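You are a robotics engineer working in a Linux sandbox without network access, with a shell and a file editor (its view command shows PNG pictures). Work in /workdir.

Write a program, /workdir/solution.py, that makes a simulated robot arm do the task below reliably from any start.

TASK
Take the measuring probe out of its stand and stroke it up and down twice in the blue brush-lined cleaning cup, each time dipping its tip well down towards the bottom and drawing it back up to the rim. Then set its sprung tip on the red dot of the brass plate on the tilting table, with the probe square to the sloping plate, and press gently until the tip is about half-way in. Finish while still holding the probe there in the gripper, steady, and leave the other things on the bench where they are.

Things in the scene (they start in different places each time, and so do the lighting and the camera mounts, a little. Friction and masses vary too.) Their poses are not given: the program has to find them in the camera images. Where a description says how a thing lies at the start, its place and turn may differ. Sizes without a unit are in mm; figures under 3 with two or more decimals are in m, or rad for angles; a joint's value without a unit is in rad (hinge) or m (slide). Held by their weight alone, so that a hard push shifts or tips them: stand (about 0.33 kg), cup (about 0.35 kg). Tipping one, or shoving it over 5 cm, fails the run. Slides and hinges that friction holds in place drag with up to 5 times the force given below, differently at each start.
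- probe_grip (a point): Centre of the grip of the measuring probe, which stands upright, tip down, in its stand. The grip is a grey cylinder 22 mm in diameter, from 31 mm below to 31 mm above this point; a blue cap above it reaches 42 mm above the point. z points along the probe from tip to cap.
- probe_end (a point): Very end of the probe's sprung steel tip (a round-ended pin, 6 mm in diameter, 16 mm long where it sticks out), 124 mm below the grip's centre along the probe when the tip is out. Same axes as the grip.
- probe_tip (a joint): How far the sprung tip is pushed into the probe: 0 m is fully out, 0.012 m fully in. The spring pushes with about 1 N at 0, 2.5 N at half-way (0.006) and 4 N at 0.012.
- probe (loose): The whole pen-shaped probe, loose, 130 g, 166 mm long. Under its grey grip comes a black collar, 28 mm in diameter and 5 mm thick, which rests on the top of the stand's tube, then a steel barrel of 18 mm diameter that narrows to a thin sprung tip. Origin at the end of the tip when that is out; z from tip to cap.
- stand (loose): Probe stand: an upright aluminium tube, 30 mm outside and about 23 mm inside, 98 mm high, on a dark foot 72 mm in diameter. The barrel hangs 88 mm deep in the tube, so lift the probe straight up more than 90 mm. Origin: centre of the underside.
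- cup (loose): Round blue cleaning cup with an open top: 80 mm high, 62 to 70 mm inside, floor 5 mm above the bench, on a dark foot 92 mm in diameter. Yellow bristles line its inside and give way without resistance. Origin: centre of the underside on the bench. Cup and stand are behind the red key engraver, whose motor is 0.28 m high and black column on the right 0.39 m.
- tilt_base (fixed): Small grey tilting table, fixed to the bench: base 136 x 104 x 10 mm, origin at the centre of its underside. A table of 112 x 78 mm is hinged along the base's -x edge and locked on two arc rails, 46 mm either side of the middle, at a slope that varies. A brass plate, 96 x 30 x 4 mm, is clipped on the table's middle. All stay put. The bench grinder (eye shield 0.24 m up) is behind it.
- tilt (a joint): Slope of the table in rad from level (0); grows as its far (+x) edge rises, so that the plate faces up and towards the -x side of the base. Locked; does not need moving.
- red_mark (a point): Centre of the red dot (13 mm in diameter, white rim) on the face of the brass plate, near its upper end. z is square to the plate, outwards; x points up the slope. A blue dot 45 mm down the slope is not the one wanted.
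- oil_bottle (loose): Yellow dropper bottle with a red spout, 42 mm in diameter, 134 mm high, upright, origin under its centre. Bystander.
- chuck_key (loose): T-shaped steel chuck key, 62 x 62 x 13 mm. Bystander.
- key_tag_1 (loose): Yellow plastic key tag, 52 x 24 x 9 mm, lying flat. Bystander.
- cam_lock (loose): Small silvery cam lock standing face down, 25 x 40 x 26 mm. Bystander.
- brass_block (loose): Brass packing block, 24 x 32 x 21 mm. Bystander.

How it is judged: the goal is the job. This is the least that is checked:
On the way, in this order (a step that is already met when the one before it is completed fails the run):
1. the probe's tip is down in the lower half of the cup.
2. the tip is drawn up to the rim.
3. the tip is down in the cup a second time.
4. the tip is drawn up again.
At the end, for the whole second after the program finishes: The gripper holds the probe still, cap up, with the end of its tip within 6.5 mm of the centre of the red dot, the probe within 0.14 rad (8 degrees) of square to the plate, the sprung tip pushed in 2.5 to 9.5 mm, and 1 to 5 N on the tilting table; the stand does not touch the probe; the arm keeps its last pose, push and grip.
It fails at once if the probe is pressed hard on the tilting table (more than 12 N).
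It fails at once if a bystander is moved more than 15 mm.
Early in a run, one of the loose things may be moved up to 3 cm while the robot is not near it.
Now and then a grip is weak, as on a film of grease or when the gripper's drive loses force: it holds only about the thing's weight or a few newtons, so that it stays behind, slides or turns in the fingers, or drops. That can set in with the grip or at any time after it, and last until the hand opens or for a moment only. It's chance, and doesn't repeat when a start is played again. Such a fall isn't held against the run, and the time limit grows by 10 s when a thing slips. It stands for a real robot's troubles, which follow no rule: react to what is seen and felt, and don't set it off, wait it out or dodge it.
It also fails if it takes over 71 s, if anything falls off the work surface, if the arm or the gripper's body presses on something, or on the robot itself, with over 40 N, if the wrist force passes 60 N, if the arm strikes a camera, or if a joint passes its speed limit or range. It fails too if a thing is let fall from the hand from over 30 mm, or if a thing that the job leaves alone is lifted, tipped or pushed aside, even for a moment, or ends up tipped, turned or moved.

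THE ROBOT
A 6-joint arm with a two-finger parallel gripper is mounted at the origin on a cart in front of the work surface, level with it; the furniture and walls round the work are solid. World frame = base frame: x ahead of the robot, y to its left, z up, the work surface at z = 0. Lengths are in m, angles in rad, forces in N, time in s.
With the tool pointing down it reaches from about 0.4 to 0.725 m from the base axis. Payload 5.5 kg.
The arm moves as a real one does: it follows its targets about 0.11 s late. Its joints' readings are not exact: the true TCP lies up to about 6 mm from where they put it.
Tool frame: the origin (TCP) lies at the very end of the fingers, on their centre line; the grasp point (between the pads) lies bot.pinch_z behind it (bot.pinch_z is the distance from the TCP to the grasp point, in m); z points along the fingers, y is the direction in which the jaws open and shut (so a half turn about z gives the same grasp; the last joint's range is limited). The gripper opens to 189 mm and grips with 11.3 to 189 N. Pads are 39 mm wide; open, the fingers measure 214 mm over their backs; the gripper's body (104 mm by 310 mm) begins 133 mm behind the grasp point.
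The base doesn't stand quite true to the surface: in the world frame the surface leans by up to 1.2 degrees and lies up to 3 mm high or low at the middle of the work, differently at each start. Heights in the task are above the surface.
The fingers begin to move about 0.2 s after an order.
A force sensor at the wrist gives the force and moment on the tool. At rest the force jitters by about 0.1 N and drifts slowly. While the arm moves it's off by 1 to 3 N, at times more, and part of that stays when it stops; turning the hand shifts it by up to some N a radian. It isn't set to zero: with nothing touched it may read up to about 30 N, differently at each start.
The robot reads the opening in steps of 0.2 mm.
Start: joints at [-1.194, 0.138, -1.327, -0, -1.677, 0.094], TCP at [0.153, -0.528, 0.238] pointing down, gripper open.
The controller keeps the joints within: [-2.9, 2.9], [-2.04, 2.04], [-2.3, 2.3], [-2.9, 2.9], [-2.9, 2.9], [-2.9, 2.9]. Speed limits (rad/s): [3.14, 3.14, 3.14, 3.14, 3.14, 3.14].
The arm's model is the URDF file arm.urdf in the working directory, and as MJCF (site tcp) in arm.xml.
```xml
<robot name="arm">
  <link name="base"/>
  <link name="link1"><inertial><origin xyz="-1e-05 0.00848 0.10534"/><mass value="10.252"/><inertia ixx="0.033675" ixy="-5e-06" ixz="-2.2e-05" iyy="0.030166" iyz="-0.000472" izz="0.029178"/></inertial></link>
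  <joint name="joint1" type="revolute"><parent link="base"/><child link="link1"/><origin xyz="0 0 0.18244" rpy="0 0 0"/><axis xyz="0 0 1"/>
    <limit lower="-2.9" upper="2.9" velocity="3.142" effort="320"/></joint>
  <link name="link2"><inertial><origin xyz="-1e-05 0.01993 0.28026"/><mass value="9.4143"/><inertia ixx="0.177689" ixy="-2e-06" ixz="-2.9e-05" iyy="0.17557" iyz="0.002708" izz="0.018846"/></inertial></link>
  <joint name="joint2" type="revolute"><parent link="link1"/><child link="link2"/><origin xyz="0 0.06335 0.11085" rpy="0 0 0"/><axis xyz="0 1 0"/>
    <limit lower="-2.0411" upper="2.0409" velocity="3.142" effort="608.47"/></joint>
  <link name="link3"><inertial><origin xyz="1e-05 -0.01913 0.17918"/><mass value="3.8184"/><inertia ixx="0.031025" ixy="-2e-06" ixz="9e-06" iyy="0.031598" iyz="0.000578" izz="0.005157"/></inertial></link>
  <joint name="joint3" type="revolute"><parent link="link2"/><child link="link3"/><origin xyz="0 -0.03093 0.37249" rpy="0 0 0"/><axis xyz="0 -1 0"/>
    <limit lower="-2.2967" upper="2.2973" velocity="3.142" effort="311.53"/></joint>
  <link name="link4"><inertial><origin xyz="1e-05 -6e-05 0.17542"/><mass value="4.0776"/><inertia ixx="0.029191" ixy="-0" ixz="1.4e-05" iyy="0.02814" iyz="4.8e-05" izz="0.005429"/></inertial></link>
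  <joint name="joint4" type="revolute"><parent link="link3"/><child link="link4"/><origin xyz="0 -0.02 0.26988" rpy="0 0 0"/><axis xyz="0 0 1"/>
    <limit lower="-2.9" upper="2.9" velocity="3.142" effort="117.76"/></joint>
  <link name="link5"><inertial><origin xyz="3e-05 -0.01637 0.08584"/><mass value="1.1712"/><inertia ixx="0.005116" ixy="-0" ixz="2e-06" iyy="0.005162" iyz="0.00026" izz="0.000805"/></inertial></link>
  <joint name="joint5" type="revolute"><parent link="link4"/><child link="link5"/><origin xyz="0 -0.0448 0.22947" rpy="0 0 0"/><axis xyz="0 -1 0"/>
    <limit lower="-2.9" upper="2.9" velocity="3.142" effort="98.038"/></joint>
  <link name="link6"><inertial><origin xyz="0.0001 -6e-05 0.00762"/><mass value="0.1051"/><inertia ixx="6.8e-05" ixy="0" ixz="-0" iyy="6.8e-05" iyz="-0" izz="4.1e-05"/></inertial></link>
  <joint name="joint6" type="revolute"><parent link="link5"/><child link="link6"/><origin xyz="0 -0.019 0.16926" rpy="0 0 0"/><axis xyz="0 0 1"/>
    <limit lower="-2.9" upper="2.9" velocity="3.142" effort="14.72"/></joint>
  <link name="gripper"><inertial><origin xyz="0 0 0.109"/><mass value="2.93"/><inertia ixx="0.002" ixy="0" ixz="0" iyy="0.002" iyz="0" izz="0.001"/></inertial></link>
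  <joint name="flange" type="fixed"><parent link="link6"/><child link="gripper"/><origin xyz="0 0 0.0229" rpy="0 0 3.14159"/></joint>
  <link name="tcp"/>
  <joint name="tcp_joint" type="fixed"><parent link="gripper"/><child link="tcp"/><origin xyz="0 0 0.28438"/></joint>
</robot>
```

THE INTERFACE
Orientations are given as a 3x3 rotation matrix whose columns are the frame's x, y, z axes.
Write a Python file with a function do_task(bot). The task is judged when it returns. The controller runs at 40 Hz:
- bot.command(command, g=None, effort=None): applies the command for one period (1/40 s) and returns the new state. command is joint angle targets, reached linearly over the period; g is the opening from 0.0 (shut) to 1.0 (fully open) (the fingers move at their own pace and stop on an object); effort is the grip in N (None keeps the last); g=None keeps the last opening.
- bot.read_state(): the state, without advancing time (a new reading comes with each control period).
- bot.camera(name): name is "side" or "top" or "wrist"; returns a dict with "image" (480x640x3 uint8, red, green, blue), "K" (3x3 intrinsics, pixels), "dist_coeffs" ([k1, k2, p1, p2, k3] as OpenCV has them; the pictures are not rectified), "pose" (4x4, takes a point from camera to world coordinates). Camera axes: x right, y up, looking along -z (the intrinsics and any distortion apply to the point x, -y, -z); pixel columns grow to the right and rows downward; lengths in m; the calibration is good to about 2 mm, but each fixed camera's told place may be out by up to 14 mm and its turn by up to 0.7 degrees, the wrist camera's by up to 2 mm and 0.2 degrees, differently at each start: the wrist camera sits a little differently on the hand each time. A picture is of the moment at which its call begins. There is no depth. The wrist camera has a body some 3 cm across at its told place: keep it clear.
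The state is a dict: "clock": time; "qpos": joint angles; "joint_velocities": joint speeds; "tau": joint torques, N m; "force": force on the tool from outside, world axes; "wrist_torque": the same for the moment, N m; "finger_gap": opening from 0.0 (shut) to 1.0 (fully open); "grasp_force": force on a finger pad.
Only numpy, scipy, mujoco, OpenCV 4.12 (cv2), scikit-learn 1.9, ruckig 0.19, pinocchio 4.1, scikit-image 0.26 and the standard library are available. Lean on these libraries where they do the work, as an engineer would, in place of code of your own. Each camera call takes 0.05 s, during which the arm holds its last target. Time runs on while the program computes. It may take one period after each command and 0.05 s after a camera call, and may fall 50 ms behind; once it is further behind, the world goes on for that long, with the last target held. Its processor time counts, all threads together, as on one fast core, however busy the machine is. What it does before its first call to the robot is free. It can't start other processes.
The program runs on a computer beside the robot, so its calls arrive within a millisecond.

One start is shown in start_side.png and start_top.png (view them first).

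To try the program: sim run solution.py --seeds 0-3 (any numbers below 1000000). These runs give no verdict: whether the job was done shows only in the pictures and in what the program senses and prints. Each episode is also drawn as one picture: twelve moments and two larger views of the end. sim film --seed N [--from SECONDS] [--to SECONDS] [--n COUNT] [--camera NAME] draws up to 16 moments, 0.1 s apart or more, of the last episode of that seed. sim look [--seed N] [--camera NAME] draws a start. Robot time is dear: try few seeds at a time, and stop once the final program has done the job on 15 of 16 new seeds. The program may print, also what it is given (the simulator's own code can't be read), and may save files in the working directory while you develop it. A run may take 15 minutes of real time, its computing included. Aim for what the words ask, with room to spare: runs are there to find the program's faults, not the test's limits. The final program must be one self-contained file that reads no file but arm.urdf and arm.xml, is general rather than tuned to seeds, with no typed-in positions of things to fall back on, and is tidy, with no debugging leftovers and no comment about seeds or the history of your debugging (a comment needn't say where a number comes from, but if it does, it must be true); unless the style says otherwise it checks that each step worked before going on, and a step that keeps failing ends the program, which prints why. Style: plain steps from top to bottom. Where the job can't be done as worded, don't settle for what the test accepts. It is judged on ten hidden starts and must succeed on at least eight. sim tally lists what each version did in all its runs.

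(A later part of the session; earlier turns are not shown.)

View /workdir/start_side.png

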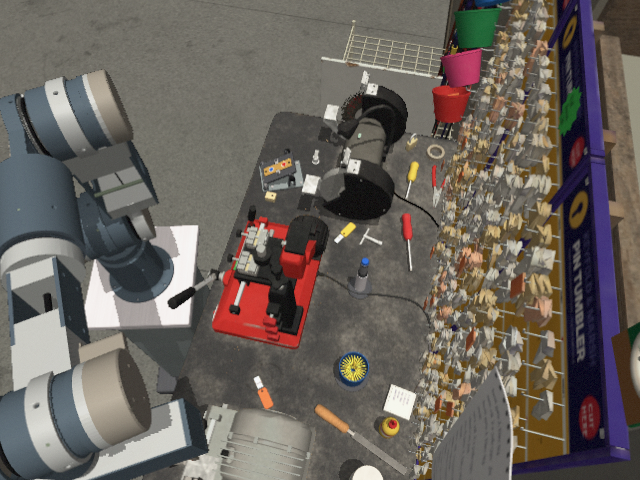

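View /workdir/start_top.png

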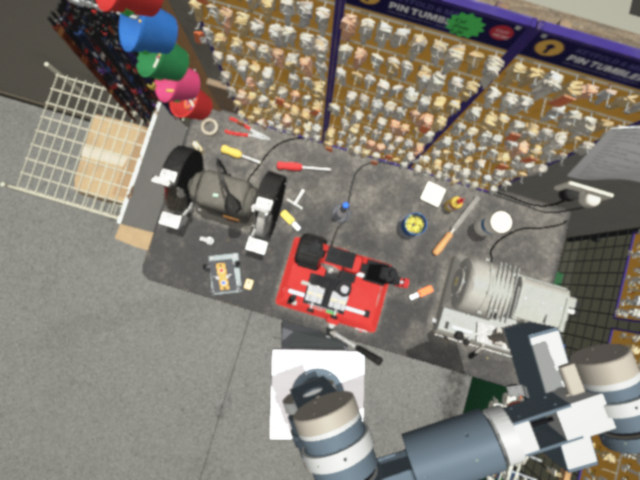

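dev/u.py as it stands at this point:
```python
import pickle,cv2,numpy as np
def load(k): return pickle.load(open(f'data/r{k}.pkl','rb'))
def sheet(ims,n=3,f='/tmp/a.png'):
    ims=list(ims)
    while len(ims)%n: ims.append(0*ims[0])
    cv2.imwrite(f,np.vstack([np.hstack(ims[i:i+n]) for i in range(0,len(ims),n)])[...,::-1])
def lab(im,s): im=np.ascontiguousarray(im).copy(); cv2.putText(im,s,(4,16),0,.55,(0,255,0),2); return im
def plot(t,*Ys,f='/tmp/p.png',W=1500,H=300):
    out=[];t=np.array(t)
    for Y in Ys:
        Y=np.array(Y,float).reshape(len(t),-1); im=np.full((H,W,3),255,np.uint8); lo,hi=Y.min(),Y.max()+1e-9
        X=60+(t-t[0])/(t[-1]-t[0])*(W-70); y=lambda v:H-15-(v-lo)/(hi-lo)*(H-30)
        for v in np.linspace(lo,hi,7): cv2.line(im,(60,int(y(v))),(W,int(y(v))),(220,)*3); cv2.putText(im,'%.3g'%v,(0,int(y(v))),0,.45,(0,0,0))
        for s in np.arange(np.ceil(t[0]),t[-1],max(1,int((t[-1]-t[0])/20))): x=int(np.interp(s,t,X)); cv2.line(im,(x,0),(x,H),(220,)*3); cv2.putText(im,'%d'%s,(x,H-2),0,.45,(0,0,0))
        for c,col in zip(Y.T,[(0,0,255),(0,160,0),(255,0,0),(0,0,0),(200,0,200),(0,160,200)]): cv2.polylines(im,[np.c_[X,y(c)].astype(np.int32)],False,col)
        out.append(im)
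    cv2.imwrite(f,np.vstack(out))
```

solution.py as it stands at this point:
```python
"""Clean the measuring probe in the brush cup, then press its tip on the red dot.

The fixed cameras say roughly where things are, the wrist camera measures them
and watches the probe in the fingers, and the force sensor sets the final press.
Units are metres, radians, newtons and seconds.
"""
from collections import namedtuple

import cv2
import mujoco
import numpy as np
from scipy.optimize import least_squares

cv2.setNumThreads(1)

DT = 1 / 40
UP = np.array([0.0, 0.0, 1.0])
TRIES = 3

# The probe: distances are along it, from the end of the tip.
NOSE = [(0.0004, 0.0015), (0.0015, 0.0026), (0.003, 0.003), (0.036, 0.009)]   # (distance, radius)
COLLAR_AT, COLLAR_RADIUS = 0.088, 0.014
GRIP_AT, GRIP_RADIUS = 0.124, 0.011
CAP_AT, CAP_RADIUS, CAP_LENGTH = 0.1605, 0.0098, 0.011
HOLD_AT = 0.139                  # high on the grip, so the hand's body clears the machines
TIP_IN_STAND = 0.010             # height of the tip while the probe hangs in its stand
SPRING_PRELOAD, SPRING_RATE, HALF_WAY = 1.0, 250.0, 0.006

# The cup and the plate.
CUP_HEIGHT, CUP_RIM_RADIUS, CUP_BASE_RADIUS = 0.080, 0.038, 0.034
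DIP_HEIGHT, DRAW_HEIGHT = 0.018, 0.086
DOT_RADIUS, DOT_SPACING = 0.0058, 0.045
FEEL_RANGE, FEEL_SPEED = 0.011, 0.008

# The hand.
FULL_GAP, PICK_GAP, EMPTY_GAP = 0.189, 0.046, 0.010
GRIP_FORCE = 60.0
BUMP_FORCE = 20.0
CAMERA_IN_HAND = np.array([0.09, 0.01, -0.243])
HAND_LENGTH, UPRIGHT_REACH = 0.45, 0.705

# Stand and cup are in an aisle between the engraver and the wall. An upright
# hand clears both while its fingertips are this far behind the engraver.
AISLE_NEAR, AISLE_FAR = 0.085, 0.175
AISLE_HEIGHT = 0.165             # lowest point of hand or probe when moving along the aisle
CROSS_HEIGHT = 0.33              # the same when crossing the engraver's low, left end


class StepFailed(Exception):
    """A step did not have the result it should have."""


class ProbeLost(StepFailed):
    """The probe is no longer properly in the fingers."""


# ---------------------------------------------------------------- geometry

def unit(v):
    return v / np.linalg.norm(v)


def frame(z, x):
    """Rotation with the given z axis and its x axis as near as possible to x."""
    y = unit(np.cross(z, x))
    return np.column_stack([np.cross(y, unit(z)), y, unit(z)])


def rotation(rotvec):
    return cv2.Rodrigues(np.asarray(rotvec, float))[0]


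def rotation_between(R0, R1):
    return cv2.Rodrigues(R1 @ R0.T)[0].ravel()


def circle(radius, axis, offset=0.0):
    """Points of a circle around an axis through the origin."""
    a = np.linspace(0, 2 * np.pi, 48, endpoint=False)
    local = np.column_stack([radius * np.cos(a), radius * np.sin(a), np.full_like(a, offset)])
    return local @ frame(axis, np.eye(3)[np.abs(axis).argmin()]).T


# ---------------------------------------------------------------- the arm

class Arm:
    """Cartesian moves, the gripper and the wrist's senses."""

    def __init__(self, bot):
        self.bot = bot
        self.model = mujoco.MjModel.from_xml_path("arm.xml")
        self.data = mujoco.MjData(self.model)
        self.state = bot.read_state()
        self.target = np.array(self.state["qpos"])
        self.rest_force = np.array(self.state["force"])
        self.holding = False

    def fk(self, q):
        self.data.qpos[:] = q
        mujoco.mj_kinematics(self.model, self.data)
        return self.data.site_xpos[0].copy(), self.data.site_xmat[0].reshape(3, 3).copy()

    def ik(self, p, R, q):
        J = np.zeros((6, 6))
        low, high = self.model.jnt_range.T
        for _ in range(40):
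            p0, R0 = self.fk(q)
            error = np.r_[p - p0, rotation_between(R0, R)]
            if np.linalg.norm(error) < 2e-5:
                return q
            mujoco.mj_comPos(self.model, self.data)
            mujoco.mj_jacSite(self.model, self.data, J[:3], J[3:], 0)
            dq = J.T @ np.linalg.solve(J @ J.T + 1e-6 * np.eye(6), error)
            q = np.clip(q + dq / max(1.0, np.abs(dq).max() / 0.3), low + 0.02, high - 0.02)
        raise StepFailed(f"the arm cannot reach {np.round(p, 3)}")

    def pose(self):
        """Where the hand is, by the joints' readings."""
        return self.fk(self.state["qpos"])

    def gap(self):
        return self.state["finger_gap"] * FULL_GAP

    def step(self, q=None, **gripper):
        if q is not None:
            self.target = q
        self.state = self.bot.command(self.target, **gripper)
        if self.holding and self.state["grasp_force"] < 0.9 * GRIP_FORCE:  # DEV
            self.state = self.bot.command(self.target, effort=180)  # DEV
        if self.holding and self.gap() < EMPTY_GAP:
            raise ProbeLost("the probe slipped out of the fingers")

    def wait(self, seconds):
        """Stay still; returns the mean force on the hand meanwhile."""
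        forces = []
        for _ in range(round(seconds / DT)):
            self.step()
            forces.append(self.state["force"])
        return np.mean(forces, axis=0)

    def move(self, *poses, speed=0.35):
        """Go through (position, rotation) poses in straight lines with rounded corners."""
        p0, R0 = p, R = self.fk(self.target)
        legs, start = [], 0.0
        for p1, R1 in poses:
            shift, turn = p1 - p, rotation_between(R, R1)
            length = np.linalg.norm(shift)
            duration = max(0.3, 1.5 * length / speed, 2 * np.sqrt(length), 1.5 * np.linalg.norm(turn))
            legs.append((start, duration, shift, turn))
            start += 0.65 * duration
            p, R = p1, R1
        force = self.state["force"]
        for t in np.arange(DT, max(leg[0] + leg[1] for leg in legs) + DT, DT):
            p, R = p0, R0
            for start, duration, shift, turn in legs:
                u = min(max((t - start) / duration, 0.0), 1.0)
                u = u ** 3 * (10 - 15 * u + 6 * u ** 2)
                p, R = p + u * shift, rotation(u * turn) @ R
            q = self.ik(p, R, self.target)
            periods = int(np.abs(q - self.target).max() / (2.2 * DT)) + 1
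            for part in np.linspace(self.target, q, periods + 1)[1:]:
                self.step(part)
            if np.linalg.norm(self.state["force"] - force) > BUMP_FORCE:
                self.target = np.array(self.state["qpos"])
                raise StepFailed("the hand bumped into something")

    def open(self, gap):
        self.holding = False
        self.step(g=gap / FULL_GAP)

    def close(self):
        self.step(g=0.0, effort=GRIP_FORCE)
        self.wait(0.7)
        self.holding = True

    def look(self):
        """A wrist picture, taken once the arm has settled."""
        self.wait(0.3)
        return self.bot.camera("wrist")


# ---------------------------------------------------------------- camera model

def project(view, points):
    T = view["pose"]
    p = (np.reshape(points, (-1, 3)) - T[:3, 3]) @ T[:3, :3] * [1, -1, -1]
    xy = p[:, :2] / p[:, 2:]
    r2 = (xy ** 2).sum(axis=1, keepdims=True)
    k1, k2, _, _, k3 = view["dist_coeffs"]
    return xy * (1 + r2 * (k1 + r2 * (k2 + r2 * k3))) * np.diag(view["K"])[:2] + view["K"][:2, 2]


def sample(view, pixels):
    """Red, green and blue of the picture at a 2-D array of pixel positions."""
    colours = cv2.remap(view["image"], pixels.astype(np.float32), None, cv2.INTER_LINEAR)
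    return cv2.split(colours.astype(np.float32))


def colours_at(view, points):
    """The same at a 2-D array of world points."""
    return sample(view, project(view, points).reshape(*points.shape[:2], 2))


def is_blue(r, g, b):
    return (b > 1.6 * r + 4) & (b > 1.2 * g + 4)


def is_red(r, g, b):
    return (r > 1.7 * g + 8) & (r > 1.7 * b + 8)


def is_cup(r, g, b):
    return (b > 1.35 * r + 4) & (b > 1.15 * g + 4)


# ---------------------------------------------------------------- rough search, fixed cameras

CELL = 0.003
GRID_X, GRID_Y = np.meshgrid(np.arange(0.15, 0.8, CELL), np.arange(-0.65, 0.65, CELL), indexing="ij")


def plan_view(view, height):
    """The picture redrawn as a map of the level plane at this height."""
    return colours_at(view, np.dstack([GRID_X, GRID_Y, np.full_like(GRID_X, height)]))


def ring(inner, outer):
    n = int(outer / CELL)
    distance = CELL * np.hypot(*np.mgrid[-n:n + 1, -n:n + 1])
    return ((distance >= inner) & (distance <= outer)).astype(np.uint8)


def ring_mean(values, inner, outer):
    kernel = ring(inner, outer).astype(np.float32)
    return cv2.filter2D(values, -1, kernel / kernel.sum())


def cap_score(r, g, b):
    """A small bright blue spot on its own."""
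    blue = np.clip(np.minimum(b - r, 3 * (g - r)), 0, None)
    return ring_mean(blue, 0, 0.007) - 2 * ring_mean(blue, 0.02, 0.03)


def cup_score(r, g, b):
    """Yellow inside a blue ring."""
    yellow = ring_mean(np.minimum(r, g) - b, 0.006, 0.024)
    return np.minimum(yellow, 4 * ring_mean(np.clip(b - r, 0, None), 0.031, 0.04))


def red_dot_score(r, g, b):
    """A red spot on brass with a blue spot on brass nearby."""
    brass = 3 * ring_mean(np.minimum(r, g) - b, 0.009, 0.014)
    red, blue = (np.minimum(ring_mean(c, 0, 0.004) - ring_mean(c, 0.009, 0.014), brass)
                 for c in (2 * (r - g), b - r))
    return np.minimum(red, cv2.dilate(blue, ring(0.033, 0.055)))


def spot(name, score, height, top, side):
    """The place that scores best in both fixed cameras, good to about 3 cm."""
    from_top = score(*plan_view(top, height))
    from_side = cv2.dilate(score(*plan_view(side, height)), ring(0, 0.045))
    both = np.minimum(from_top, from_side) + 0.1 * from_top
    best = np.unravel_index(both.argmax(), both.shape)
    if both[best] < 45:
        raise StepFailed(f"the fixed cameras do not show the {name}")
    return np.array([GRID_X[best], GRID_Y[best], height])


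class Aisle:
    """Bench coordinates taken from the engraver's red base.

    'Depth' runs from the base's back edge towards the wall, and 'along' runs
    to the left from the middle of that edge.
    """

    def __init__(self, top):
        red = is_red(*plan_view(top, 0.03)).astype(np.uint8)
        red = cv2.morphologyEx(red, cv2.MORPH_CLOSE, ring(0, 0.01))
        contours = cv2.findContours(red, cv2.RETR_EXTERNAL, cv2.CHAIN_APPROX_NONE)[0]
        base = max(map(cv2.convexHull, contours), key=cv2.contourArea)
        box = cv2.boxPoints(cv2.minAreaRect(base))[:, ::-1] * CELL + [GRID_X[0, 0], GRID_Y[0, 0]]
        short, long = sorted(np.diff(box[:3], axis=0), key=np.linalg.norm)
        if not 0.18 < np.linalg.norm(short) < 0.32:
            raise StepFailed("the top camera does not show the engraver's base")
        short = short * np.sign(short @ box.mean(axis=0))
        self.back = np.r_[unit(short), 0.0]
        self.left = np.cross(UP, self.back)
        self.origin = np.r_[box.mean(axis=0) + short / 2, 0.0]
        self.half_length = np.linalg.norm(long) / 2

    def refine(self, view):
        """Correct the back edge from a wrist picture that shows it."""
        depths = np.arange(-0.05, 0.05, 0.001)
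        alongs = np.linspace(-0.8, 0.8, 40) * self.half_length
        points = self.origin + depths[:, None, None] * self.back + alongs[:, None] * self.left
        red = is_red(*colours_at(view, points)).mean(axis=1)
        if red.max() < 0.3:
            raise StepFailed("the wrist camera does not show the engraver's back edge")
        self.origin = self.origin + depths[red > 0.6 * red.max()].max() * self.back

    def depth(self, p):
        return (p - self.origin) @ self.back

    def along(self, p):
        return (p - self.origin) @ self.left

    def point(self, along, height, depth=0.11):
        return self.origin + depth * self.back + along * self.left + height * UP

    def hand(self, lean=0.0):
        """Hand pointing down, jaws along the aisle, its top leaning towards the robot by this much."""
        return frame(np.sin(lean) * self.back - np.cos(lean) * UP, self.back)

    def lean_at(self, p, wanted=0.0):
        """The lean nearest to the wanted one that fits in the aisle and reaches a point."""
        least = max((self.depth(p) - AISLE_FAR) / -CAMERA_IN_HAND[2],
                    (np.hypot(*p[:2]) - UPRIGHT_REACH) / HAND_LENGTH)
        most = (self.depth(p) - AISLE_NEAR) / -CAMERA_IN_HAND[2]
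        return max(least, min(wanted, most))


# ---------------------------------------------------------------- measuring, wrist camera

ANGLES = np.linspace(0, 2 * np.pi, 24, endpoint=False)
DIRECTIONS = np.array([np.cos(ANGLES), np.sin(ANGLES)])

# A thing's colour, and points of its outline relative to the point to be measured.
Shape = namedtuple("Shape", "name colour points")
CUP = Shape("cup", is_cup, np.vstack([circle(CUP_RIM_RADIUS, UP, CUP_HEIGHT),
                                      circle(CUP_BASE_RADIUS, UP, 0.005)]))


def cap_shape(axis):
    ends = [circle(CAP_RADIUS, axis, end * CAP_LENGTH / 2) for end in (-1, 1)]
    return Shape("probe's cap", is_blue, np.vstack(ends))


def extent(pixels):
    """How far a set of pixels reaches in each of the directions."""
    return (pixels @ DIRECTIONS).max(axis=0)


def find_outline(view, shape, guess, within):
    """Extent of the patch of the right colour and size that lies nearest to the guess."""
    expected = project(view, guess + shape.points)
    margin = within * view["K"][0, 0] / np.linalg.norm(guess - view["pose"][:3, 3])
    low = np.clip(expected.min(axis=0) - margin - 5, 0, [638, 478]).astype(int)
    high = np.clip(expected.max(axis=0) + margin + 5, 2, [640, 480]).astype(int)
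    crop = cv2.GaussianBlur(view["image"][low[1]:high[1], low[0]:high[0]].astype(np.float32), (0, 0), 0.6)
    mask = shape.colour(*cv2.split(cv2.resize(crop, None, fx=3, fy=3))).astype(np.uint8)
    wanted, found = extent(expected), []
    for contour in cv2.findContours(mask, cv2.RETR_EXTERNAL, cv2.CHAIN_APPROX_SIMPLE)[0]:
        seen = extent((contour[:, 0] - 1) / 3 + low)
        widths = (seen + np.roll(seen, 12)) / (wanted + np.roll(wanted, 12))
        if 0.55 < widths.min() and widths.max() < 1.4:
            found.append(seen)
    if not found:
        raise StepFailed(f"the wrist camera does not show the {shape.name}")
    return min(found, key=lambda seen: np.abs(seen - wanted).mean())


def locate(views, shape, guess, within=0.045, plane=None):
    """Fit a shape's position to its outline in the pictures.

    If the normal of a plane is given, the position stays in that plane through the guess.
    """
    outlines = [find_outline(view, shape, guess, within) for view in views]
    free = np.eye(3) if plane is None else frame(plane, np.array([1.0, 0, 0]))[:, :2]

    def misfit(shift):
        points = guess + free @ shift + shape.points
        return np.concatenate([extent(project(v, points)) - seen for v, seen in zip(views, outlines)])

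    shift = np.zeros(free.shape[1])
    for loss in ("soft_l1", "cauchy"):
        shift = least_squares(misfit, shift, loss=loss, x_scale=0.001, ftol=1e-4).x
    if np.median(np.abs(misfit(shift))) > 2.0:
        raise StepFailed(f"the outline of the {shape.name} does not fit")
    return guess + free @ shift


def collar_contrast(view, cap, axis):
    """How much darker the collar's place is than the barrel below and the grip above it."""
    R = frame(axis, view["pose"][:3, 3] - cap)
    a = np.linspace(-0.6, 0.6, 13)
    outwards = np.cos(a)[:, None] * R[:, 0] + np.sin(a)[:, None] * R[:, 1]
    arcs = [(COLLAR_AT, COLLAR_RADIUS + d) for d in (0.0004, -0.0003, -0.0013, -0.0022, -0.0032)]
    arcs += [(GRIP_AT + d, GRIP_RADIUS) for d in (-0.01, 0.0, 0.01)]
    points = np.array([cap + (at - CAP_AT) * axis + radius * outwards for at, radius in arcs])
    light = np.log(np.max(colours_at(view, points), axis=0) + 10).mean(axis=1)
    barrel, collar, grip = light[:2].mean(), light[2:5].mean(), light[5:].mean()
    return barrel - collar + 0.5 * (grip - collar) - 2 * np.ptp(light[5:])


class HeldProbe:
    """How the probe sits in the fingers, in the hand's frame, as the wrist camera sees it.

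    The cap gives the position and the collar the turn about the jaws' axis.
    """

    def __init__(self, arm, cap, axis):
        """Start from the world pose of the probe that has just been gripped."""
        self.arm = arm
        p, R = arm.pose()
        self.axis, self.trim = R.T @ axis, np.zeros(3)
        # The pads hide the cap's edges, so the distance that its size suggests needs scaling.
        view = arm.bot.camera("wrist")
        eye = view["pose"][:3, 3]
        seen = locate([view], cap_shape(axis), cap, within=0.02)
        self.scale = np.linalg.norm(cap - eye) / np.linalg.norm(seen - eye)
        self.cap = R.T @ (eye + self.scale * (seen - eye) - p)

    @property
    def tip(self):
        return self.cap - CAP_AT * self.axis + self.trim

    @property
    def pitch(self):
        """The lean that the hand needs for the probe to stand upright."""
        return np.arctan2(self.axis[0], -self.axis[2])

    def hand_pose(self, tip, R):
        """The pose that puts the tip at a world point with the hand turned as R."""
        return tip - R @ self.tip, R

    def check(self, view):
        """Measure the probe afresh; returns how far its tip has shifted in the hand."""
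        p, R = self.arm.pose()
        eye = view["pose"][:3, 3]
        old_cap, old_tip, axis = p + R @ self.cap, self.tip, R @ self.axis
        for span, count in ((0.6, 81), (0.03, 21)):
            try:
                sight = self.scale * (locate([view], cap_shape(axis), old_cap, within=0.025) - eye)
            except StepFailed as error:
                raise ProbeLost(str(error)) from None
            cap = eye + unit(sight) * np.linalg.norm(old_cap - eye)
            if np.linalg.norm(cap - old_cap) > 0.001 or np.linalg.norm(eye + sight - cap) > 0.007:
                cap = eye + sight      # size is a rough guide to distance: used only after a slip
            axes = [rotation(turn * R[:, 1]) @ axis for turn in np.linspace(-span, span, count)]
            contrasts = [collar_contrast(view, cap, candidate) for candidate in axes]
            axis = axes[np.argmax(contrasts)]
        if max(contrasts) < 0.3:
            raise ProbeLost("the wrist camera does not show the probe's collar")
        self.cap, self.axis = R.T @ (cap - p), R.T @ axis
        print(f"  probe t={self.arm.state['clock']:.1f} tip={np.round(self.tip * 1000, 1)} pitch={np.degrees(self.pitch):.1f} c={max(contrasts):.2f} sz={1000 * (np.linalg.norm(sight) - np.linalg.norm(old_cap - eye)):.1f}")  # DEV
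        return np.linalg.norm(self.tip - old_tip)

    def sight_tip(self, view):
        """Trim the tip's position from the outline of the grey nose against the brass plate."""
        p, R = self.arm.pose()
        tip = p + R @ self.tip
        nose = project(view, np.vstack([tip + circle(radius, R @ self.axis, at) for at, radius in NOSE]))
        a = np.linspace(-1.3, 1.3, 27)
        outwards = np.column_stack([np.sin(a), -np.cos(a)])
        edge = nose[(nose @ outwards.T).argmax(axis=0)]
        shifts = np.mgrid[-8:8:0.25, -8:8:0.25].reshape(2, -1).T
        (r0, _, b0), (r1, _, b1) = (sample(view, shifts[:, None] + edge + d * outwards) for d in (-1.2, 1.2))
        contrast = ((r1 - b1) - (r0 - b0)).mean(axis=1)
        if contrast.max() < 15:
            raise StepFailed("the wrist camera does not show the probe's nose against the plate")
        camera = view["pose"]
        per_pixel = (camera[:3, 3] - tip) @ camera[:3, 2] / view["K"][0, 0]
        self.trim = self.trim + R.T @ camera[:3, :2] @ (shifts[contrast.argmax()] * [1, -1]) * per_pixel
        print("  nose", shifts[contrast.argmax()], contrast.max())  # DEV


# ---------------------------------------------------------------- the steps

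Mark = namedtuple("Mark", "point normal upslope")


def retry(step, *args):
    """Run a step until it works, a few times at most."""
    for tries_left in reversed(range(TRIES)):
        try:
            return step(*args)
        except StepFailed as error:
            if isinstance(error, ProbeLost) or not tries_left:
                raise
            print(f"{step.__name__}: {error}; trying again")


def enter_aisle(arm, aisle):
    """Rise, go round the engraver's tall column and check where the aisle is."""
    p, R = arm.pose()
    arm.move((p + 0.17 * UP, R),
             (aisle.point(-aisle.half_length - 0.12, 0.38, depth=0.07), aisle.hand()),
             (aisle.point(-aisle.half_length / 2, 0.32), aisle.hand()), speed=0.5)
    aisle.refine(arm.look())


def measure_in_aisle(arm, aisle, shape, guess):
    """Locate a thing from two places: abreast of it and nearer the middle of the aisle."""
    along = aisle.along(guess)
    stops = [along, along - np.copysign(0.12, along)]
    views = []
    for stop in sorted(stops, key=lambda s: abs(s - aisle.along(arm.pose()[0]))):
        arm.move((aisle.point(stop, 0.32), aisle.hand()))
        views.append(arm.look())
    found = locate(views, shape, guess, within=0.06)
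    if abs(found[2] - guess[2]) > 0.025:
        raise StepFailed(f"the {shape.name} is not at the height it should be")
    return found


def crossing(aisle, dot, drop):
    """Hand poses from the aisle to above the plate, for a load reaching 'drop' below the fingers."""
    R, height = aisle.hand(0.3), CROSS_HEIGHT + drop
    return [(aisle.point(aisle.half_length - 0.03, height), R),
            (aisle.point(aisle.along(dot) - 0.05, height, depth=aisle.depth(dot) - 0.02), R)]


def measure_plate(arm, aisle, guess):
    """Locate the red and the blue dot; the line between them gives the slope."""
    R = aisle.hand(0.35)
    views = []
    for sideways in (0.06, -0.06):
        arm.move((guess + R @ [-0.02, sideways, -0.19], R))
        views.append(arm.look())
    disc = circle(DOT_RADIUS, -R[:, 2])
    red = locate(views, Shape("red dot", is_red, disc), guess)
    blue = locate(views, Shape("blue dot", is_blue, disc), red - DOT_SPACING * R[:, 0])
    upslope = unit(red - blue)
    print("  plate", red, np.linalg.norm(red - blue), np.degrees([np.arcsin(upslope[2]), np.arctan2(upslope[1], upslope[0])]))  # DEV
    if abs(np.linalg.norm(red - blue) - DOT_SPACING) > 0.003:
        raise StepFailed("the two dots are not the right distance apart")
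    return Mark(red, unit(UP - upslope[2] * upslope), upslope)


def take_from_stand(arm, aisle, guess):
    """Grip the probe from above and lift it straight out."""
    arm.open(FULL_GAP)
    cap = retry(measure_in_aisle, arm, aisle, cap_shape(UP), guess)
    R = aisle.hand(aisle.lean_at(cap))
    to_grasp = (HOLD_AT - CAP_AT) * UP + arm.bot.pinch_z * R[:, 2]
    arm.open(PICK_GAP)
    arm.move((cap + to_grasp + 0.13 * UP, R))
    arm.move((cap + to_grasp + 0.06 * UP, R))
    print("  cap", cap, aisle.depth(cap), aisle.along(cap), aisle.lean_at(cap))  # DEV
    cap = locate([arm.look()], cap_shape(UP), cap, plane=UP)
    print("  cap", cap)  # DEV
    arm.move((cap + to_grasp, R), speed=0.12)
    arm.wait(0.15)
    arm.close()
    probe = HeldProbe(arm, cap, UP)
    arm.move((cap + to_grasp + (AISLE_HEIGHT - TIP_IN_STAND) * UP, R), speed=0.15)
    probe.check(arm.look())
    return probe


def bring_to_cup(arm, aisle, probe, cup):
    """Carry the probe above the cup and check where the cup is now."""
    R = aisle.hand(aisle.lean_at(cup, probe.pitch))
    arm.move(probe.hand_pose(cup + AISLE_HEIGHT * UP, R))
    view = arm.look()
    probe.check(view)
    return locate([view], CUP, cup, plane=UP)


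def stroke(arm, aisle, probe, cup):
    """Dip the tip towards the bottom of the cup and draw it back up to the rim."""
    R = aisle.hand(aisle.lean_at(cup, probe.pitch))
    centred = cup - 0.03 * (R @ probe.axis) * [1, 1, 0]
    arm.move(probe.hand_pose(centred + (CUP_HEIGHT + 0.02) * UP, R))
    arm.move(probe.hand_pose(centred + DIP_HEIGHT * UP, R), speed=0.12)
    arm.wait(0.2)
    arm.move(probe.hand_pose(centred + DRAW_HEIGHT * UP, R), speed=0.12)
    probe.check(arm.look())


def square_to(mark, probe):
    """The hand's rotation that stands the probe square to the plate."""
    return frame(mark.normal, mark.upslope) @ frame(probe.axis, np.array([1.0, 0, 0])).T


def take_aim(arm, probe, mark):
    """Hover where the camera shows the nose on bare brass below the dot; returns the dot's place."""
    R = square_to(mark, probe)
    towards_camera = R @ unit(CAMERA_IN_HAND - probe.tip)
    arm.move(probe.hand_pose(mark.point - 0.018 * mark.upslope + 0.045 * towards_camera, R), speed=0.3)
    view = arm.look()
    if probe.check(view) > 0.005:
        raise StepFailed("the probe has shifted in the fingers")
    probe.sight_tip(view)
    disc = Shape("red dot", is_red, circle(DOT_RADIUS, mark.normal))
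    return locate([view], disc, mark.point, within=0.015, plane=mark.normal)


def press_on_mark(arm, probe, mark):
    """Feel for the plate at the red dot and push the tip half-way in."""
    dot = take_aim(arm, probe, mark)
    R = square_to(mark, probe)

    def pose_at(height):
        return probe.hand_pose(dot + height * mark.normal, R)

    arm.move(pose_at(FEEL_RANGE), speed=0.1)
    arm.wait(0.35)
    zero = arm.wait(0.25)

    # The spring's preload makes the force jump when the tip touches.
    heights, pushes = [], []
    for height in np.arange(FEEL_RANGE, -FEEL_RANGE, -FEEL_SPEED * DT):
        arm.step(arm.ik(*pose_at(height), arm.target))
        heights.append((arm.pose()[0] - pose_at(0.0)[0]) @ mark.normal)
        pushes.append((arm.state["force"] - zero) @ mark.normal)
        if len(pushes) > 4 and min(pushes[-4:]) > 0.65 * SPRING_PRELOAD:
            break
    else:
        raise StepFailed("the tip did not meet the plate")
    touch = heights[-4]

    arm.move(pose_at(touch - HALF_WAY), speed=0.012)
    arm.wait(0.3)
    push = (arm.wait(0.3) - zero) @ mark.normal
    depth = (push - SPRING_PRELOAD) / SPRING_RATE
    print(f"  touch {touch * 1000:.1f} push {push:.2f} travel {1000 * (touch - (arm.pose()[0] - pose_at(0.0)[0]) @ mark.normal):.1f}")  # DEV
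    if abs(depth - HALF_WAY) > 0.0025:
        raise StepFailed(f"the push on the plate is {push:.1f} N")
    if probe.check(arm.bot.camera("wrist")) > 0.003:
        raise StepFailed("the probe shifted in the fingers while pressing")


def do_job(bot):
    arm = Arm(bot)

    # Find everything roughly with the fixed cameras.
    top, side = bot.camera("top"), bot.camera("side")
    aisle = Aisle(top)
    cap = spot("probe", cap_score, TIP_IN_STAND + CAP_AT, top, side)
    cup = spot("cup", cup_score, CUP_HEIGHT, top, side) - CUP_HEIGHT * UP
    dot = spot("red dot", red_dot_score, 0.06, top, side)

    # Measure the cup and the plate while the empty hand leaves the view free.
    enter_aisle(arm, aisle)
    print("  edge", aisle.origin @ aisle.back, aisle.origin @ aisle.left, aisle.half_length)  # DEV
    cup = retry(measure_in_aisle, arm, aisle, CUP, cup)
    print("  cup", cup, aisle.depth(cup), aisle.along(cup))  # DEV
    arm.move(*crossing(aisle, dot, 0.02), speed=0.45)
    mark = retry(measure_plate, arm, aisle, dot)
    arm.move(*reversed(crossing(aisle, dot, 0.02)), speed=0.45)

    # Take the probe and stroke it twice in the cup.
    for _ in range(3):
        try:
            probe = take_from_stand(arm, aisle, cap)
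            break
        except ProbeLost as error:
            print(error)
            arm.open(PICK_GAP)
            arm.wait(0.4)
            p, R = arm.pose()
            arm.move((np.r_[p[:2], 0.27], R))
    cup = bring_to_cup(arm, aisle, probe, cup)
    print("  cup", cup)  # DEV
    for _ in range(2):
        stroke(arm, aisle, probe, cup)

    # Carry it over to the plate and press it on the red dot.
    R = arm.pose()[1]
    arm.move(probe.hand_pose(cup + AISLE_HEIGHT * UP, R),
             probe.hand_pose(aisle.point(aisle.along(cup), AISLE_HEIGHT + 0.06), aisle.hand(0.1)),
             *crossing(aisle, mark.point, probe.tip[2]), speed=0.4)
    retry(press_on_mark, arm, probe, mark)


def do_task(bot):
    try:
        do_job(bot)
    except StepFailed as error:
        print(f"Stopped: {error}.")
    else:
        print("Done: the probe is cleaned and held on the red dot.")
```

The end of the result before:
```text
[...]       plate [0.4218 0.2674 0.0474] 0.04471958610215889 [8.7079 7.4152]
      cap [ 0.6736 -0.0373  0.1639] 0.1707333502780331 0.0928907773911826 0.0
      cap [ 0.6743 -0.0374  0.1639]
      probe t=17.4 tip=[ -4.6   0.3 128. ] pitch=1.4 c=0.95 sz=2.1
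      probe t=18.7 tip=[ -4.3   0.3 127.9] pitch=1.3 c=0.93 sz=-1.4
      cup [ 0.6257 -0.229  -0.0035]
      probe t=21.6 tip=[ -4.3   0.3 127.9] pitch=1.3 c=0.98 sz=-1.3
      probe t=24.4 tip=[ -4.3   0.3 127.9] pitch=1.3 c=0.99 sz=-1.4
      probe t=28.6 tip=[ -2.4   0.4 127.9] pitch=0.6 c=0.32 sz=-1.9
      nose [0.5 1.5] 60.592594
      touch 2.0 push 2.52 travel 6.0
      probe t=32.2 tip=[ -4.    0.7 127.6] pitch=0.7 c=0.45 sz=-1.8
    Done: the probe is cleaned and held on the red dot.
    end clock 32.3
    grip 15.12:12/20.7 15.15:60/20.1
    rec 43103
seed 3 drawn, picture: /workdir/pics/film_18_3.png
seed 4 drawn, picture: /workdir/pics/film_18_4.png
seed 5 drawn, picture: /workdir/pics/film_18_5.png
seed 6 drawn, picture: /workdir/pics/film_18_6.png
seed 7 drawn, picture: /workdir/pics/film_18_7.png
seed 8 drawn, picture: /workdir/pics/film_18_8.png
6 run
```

```bash
cd /workdir; cat > dev/t5.py <<'E'
import sys; sys.path[:0]=['.','dev']
from u import *
import solution as S
from solution import *
np.set_printoptions(precision=1,suppress=True,linewidth=150)
class B:
    def read_state(s): return log[0]
def grad_outline(view,pts,seen):
    # support points of the model, moved to the strongest colour edge
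    uv=project(view,pts); E=uv[(uv@DIRECTIONS).argmax(0)]; D=DIRECTIONS.T; T=D[:,::-1]*[1,-1]
    E=E+D*(seen-(E*D).sum(1))[:,None]
    d=np.arange(-2.5,3.01,.25)
    C=sum(np.dstack(sample(view,E[:,None]+k*T[:,None]+d[:,None]*D[:,None])) for k in (-1,0,1))
    g=((C[:,4:]-C[:,:-4])**2).sum(2)**2
    return seen+(g*d[2:-2]).sum(1)/g.sum(1)
ims=[]
for k in (45202,46518,42950,41991,46203,42270,44736,42725,43103):
    log,P=load(k); a=Arm(B()); W=[p for p in P if p[0]=='wrist' and p[1]['grasp_force']>5]
    o=[];o2=[];o3=[]
    for n,s,c in W:
        p,R=a.fk(s['qpos']); g=p-.033*R[:,2]; sh=cap_shape(-R[:,2]); eye=c['pose'][:3,3]
        x=locate([c],sh,g,.025); o.append(np.linalg.norm(x-eye))
        seen=grad_outline(c,x+sh.points,find_outline(c,sh,g,.025))
        y=least_squares(lambda y:extent(project(c,y+sh.points))-seen,x,loss='soft_l1',x_scale=.001).x; o2.append(np.linalg.norm(y-eye))
        o3.append(seen[6]+seen[18])
    print(k,np.array(o)*1e3,'\n     ',np.array(o2)*1e3,np.array(o3))
    ims+=[cv2.resize(W[i][2]['image'][180:350,250:350],None,fx=3,fy=3,interpolation=cv2.INTER_CUBIC) for i in (-3,-2)]
sheet(ims,6)
E
python dev/t5.py
```

View /tmp/a.png

```text
45202 [241.3 239.4 247.1 243.1 243.  239.5 242.1 242.1] 
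      [239.9 239.  241.7 240.6 240.4 237.6 237.1 237.2] [48.6 48.8 47.9 48.2 48.3 48.5 49.8 49.5]
46518 [244.  244.3 248.2 243.1 243.  244.9 241.5 241.5] 
      [240.3 240.5 240.4 238.7 238.8 240.2 238.6 238.5] [48.5 48.4 48.3 48.8 48.9 48.  48.7 48.6]
42950 [249.5 252.2 249.1 249.3 249.  248.8 251.7 251.7] 
      [245.3 246.9 245.5 245.5 245.5 245.2 244.5 244.5] [47.2 47.2 47.2 47.6 47.4 47.5 47.  47.1]
41991 [241.7 242.5 248.  250.4 250.5 244.2 244.4 244.6] 
      [237.9 238.2 242.1 243.  243.2 240.3 239.6 239.8] [48.9 49.5 48.4 47.7 47.8 48.5 48.5 48.4]
46203 [250.9 245.2 249.5 244.  244.6 242.  241.3 239.1 239. ] 
      [242.1 239.9 241.3 238.1 238.9 238.8 238.2 237.7 237.8] [47.7 47.6 47.6 49.2 48.8 48.1 48.3 48.8 48.6]
42270 [247.7 248.3 246.5 252.7 252.6 244.  248.4 248.3] 
      [242.3 242.7 241.8 246.2 246.2 241.9 242.7 242.8] [47.3 47.2 47.7 46.4 46.6 47.4 47.4 47.3]
44736 [245.4 244.3 244.3 243.7 243.7 242.2 245.5 245.3] 
      [242.7 242.5 243.1 243.  243.1 241.4 241.1 241.2] [46.9 47.1 46.9 47.2 46.5 47.  47.3 47.2]
42725 [242.5 245.6 249.1 248.5 248.6 237.5 238.3 238.5] 
      [240.1 239.9 242.7 242.  241.8 238.  237.8 237.9] [48.1 47.7 47.4 47.7 47.8 47.9 48.4 48.4]
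43103 [246.9 249.7 246.1 246.1 246.1 245.  245.2 245.3] 
      [242.6 243.4 242.6 242.5 242.5 242.  241.9 242.2] [48.  47.6 48.1 48.2 48.2 48.3 48.2 48.2]
```

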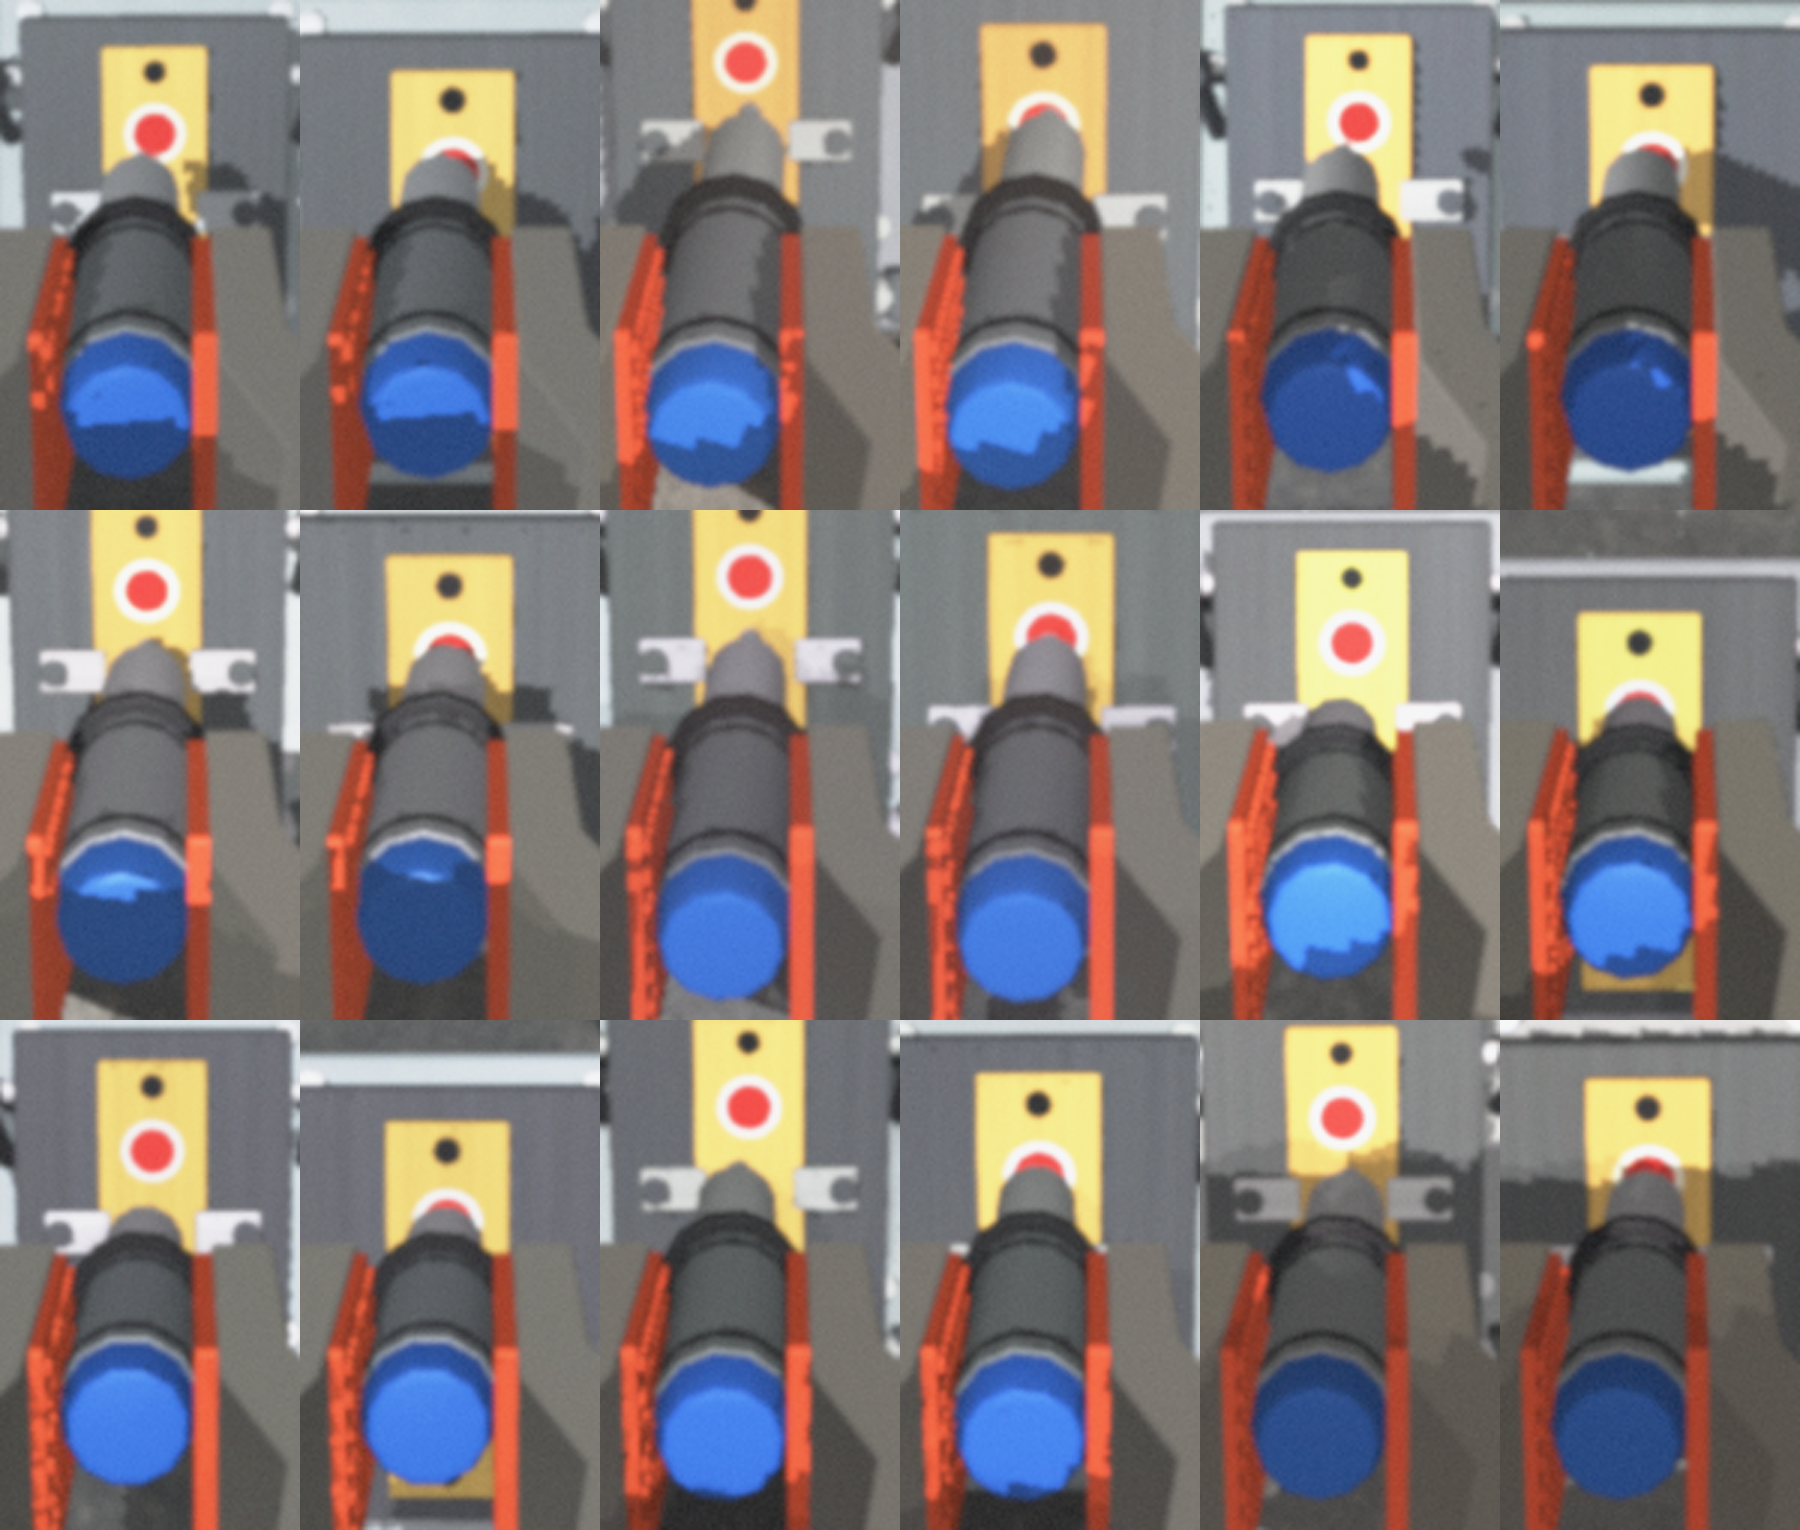

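```bash
cd /workdir; python - <<'E'
s=open('solution.py').read()
a=s.index('def find_outline'); b=s.index('def collar_contrast')
s=s[:a]+'''def sharpen(view, pixels):
    """Move the outermost pixels, one for each direction, on to the nearest colour edge."""
    outwards, steps = DIRECTIONS.T, np.arange(-2.5, 3.01, 0.25)
    across = pixels[:, None] + steps[:, None] * outwards[:, None]
    sideways = (outwards[:, ::-1] * [1, -1])[:, None]
    colours = sum(np.dstack(sample(view, across + k * sideways)) for k in (-1, 0, 1))
    strength = ((colours[:, 4:] - colours[:, :-4]) ** 2).sum(axis=2) ** 2 + 1e-6
    return pixels + outwards * (strength @ steps[2:-2] / strength.sum(axis=1))[:, None]


def find_outline(view, shape, guess, within):
    """Extent of the patch of the right colour and size that lies nearest to the guess."""
    expected = project(view, guess + shape.points)
    margin = within * view["K"][0, 0] / np.linalg.norm(guess - view["pose"][:3, 3])
    low = np.clip(expected.min(axis=0) - margin - 5, 0, [638, 478]).astype(int)
    high = np.clip(expected.max(axis=0) + margin + 5, 2, [640, 480]).astype(int)
    crop = cv2.GaussianBlur(view["image"][low[1]:high[1], low[0]:high[0]].astype(np.float32), (0, 0), 0.6)
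    mask = shape.colour(*cv2.split(cv2.resize(crop, None, fx=3, fy=3))).astype(np.uint8)
    wanted, patches = extent(expected), []
    for contour in cv2.findContours(mask, cv2.RETR_EXTERNAL, cv2.CHAIN_APPROX_SIMPLE)[0]:
        pixels = (contour[:, 0] - 1) / 3 + low
        size = width(extent(pixels)) / width(wanted)
        if 0.6 < size.min() and size.max() < 1.4:
            patches.append(pixels)
    if not patches:
        raise StepFailed(f"the wrist camera does not show the {shape.name}")
    pixels = min(patches, key=lambda patch: np.abs(extent(patch) - wanted).mean())
    outermost = pixels[(pixels @ DIRECTIONS).argmax(axis=0)]
    if shape.solid:
        outermost = sharpen(view, outermost)
    return (outermost * DIRECTIONS.T).sum(axis=1)


def locate(views, shape, guess, within=0.045, plane=None):
    """Fit a shape's position to its outline in the pictures.

    If the normal of a plane is given, the position stays in that plane through the guess.
    """
    outlines = [find_outline(view, shape, guess, within) for view in views]
    free = np.eye(3) if plane is None else frame(plane, np.array([1.0, 0, 0]))[:, :2]

    def misfit(shift):
        points = guess + free @ shift + shape.points
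        return np.concatenate([extent(project(v, points)) - seen for v, seen in zip(views, outlines)])

    shift = np.zeros(free.shape[1])
    for loss in ("soft_l1", "cauchy"):
        shift = least_squares(misfit, shift, loss=loss, x_scale=0.001, ftol=1e-4).x
    if np.median(np.abs(misfit(shift))) > 2.0:
        raise StepFailed(f"the outline of the {shape.name} does not fit")
    return guess + free @ shift


'''+s[b:]
s=s.replace('''# A thing's colour, and points of its outline relative to the point to be measured.
Shape = namedtuple("Shape", "name colour points")''','''# A thing's colour, points of its outline relative to the point to be measured,
# and whether the colour fills the outline.
Shape = namedtuple("Shape", "name colour points solid", defaults=[True])''')
s=s.replace("circle(CUP_BASE_RADIUS, UP, 0.005)]))","circle(CUP_BASE_RADIUS, UP, CUP_FLOOR)]), solid=False)")
s=s.replace("CUP_HEIGHT, CUP_RIM_RADIUS, CUP_BASE_RADIUS = 0.080, 0.038, 0.034","CUP_HEIGHT, CUP_FLOOR = 0.080, 0.005\nCUP_RIM_RADIUS, CUP_BASE_RADIUS = 0.038, 0.034")
s=s.replace('''def sharpen''','''def width(extents):
    return extents + np.roll(extents, len(ANGLES) // 2)


def sharpen''')
open('solution.py','w').write(s)
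E
cat > dev/t6.py <<'E'
import sys; sys.path[:0]=['.','dev']
from u import *
from solution import *
np.set_printoptions(precision=1,suppress=True,linewidth=150)
def cal(views,mk,x0,g,w=.06):
    g=locate(views,mk(x0),g,w)
    O=[find_outline(v,mk(x0),g,.04) for v in views]
    f=lambda x:np.concatenate([extent(project(v,x[:3]+mk(x[3:]).points))-o for v,o in zip(views,O)])
    r=least_squares(f,np.r_[g,x0],loss='soft_l1',x_scale=.001); return r.x,g
for k in (45202,46518,42950,41991,46203,42270,44736,42725,43103):
    log,P=load(k); top,side=P[0][2],P[1][2]; W=[p[2] for p in P if p[0]=='wrist']
    cap=spot('',cap_score,.17,top,side);cup=spot('',cup_score,.08,top,side)-.08*UP;dot=spot('',red_dot_score,.06,top,side)
    c,cg=cal(W[5:8],lambda x:Shape('c',is_blue,np.vstack([circle(x[0],UP,.0055),circle(x[0],UP,-.0055)])),[.0098],cap)
    u,ug=cal(W[1:3],lambda x:Shape('c',is_cup,np.vstack([circle(x[0],UP,.08),circle(x[1],UP,.005)]),False),[.038,.034],cup)
    n=np.array([-.3,0,.95])
    r,rg=cal(W[3:5],lambda x:Shape('c',is_red,circle(x[0],n)),[.006],dot)
    b,bg=cal(W[3:5],lambda x:Shape('c',is_blue,circle(x[0],n)),[.006],dot-[.04,0,.015])
    print(k,'cap',c[2:]*1e3,'%.1f'%(cg[2]*1e3),'cup',u[2:]*1e3,'%.1f'%(ug[2]*1e3),'dot',r[2:]*1e3,b[3:]*1e3,*['%.2f %.1f'%(1e3*np.linalg.norm(v),np.degrees(np.arcsin(unit(v)[2]))) for v in((r-b)[:3],rg-bg)])
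E
python dev/t6.py
```

```text
45202 cap [160.9   9.9] 160.6 cup [ 2.6 37.9 33.3] 2.0 dot [57.8  5.6] [5.7] 44.91 14.2 44.96 14.1
46518 cap [165.7   9.4] 164.2 cup [-5.5 37.7 17.9] -7.0 dot [55.5  5.7] [5.7] 44.97 15.0 45.05 15.2
42950 cap [165.4   9.4] 164.2 cup [-6.3 38.1 34.7] -5.6 dot [61.5  5.6] [5.5] 45.00 20.1 45.10 20.1
41991 cap [161.5   9.5] 160.2 cup [ 0.6 37.7 34.3] -0.0 dot [56.   5.5] [5.4] 44.90 19.6 45.07 19.8
46203 cap [168.1   9.3] 165.7 cup [-1.8 38.2 30.5] -0.5 dot [65.   5.6] [5.7] 45.06 23.6 45.13 23.6
42270 cap [153.9   9.7] 153.8 cup [-6.6 38.3 32.5] -6.2 dot [64.5  5.6] [5.6] 45.02 21.0 45.09 21.0
44736 cap [163.7   9.4] 162.9 cup [-2.2 38.3 32.3] -0.1 dot [59.9  5.8] [5.8] 44.89 15.3 44.91 15.2
42725 cap [159.9   9.6] 159.2 cup [-1.1 38.2 33.1] -0.8 dot [67.5  5.5] [5.5] 44.84 22.7 45.04 23.1
43103 cap [165.1   9.2] 163.1 cup [-3.7 38.  32.7] -3.5 dot [51.9  5.6] [5.6] 44.86 12.8 44.92 12.5
```

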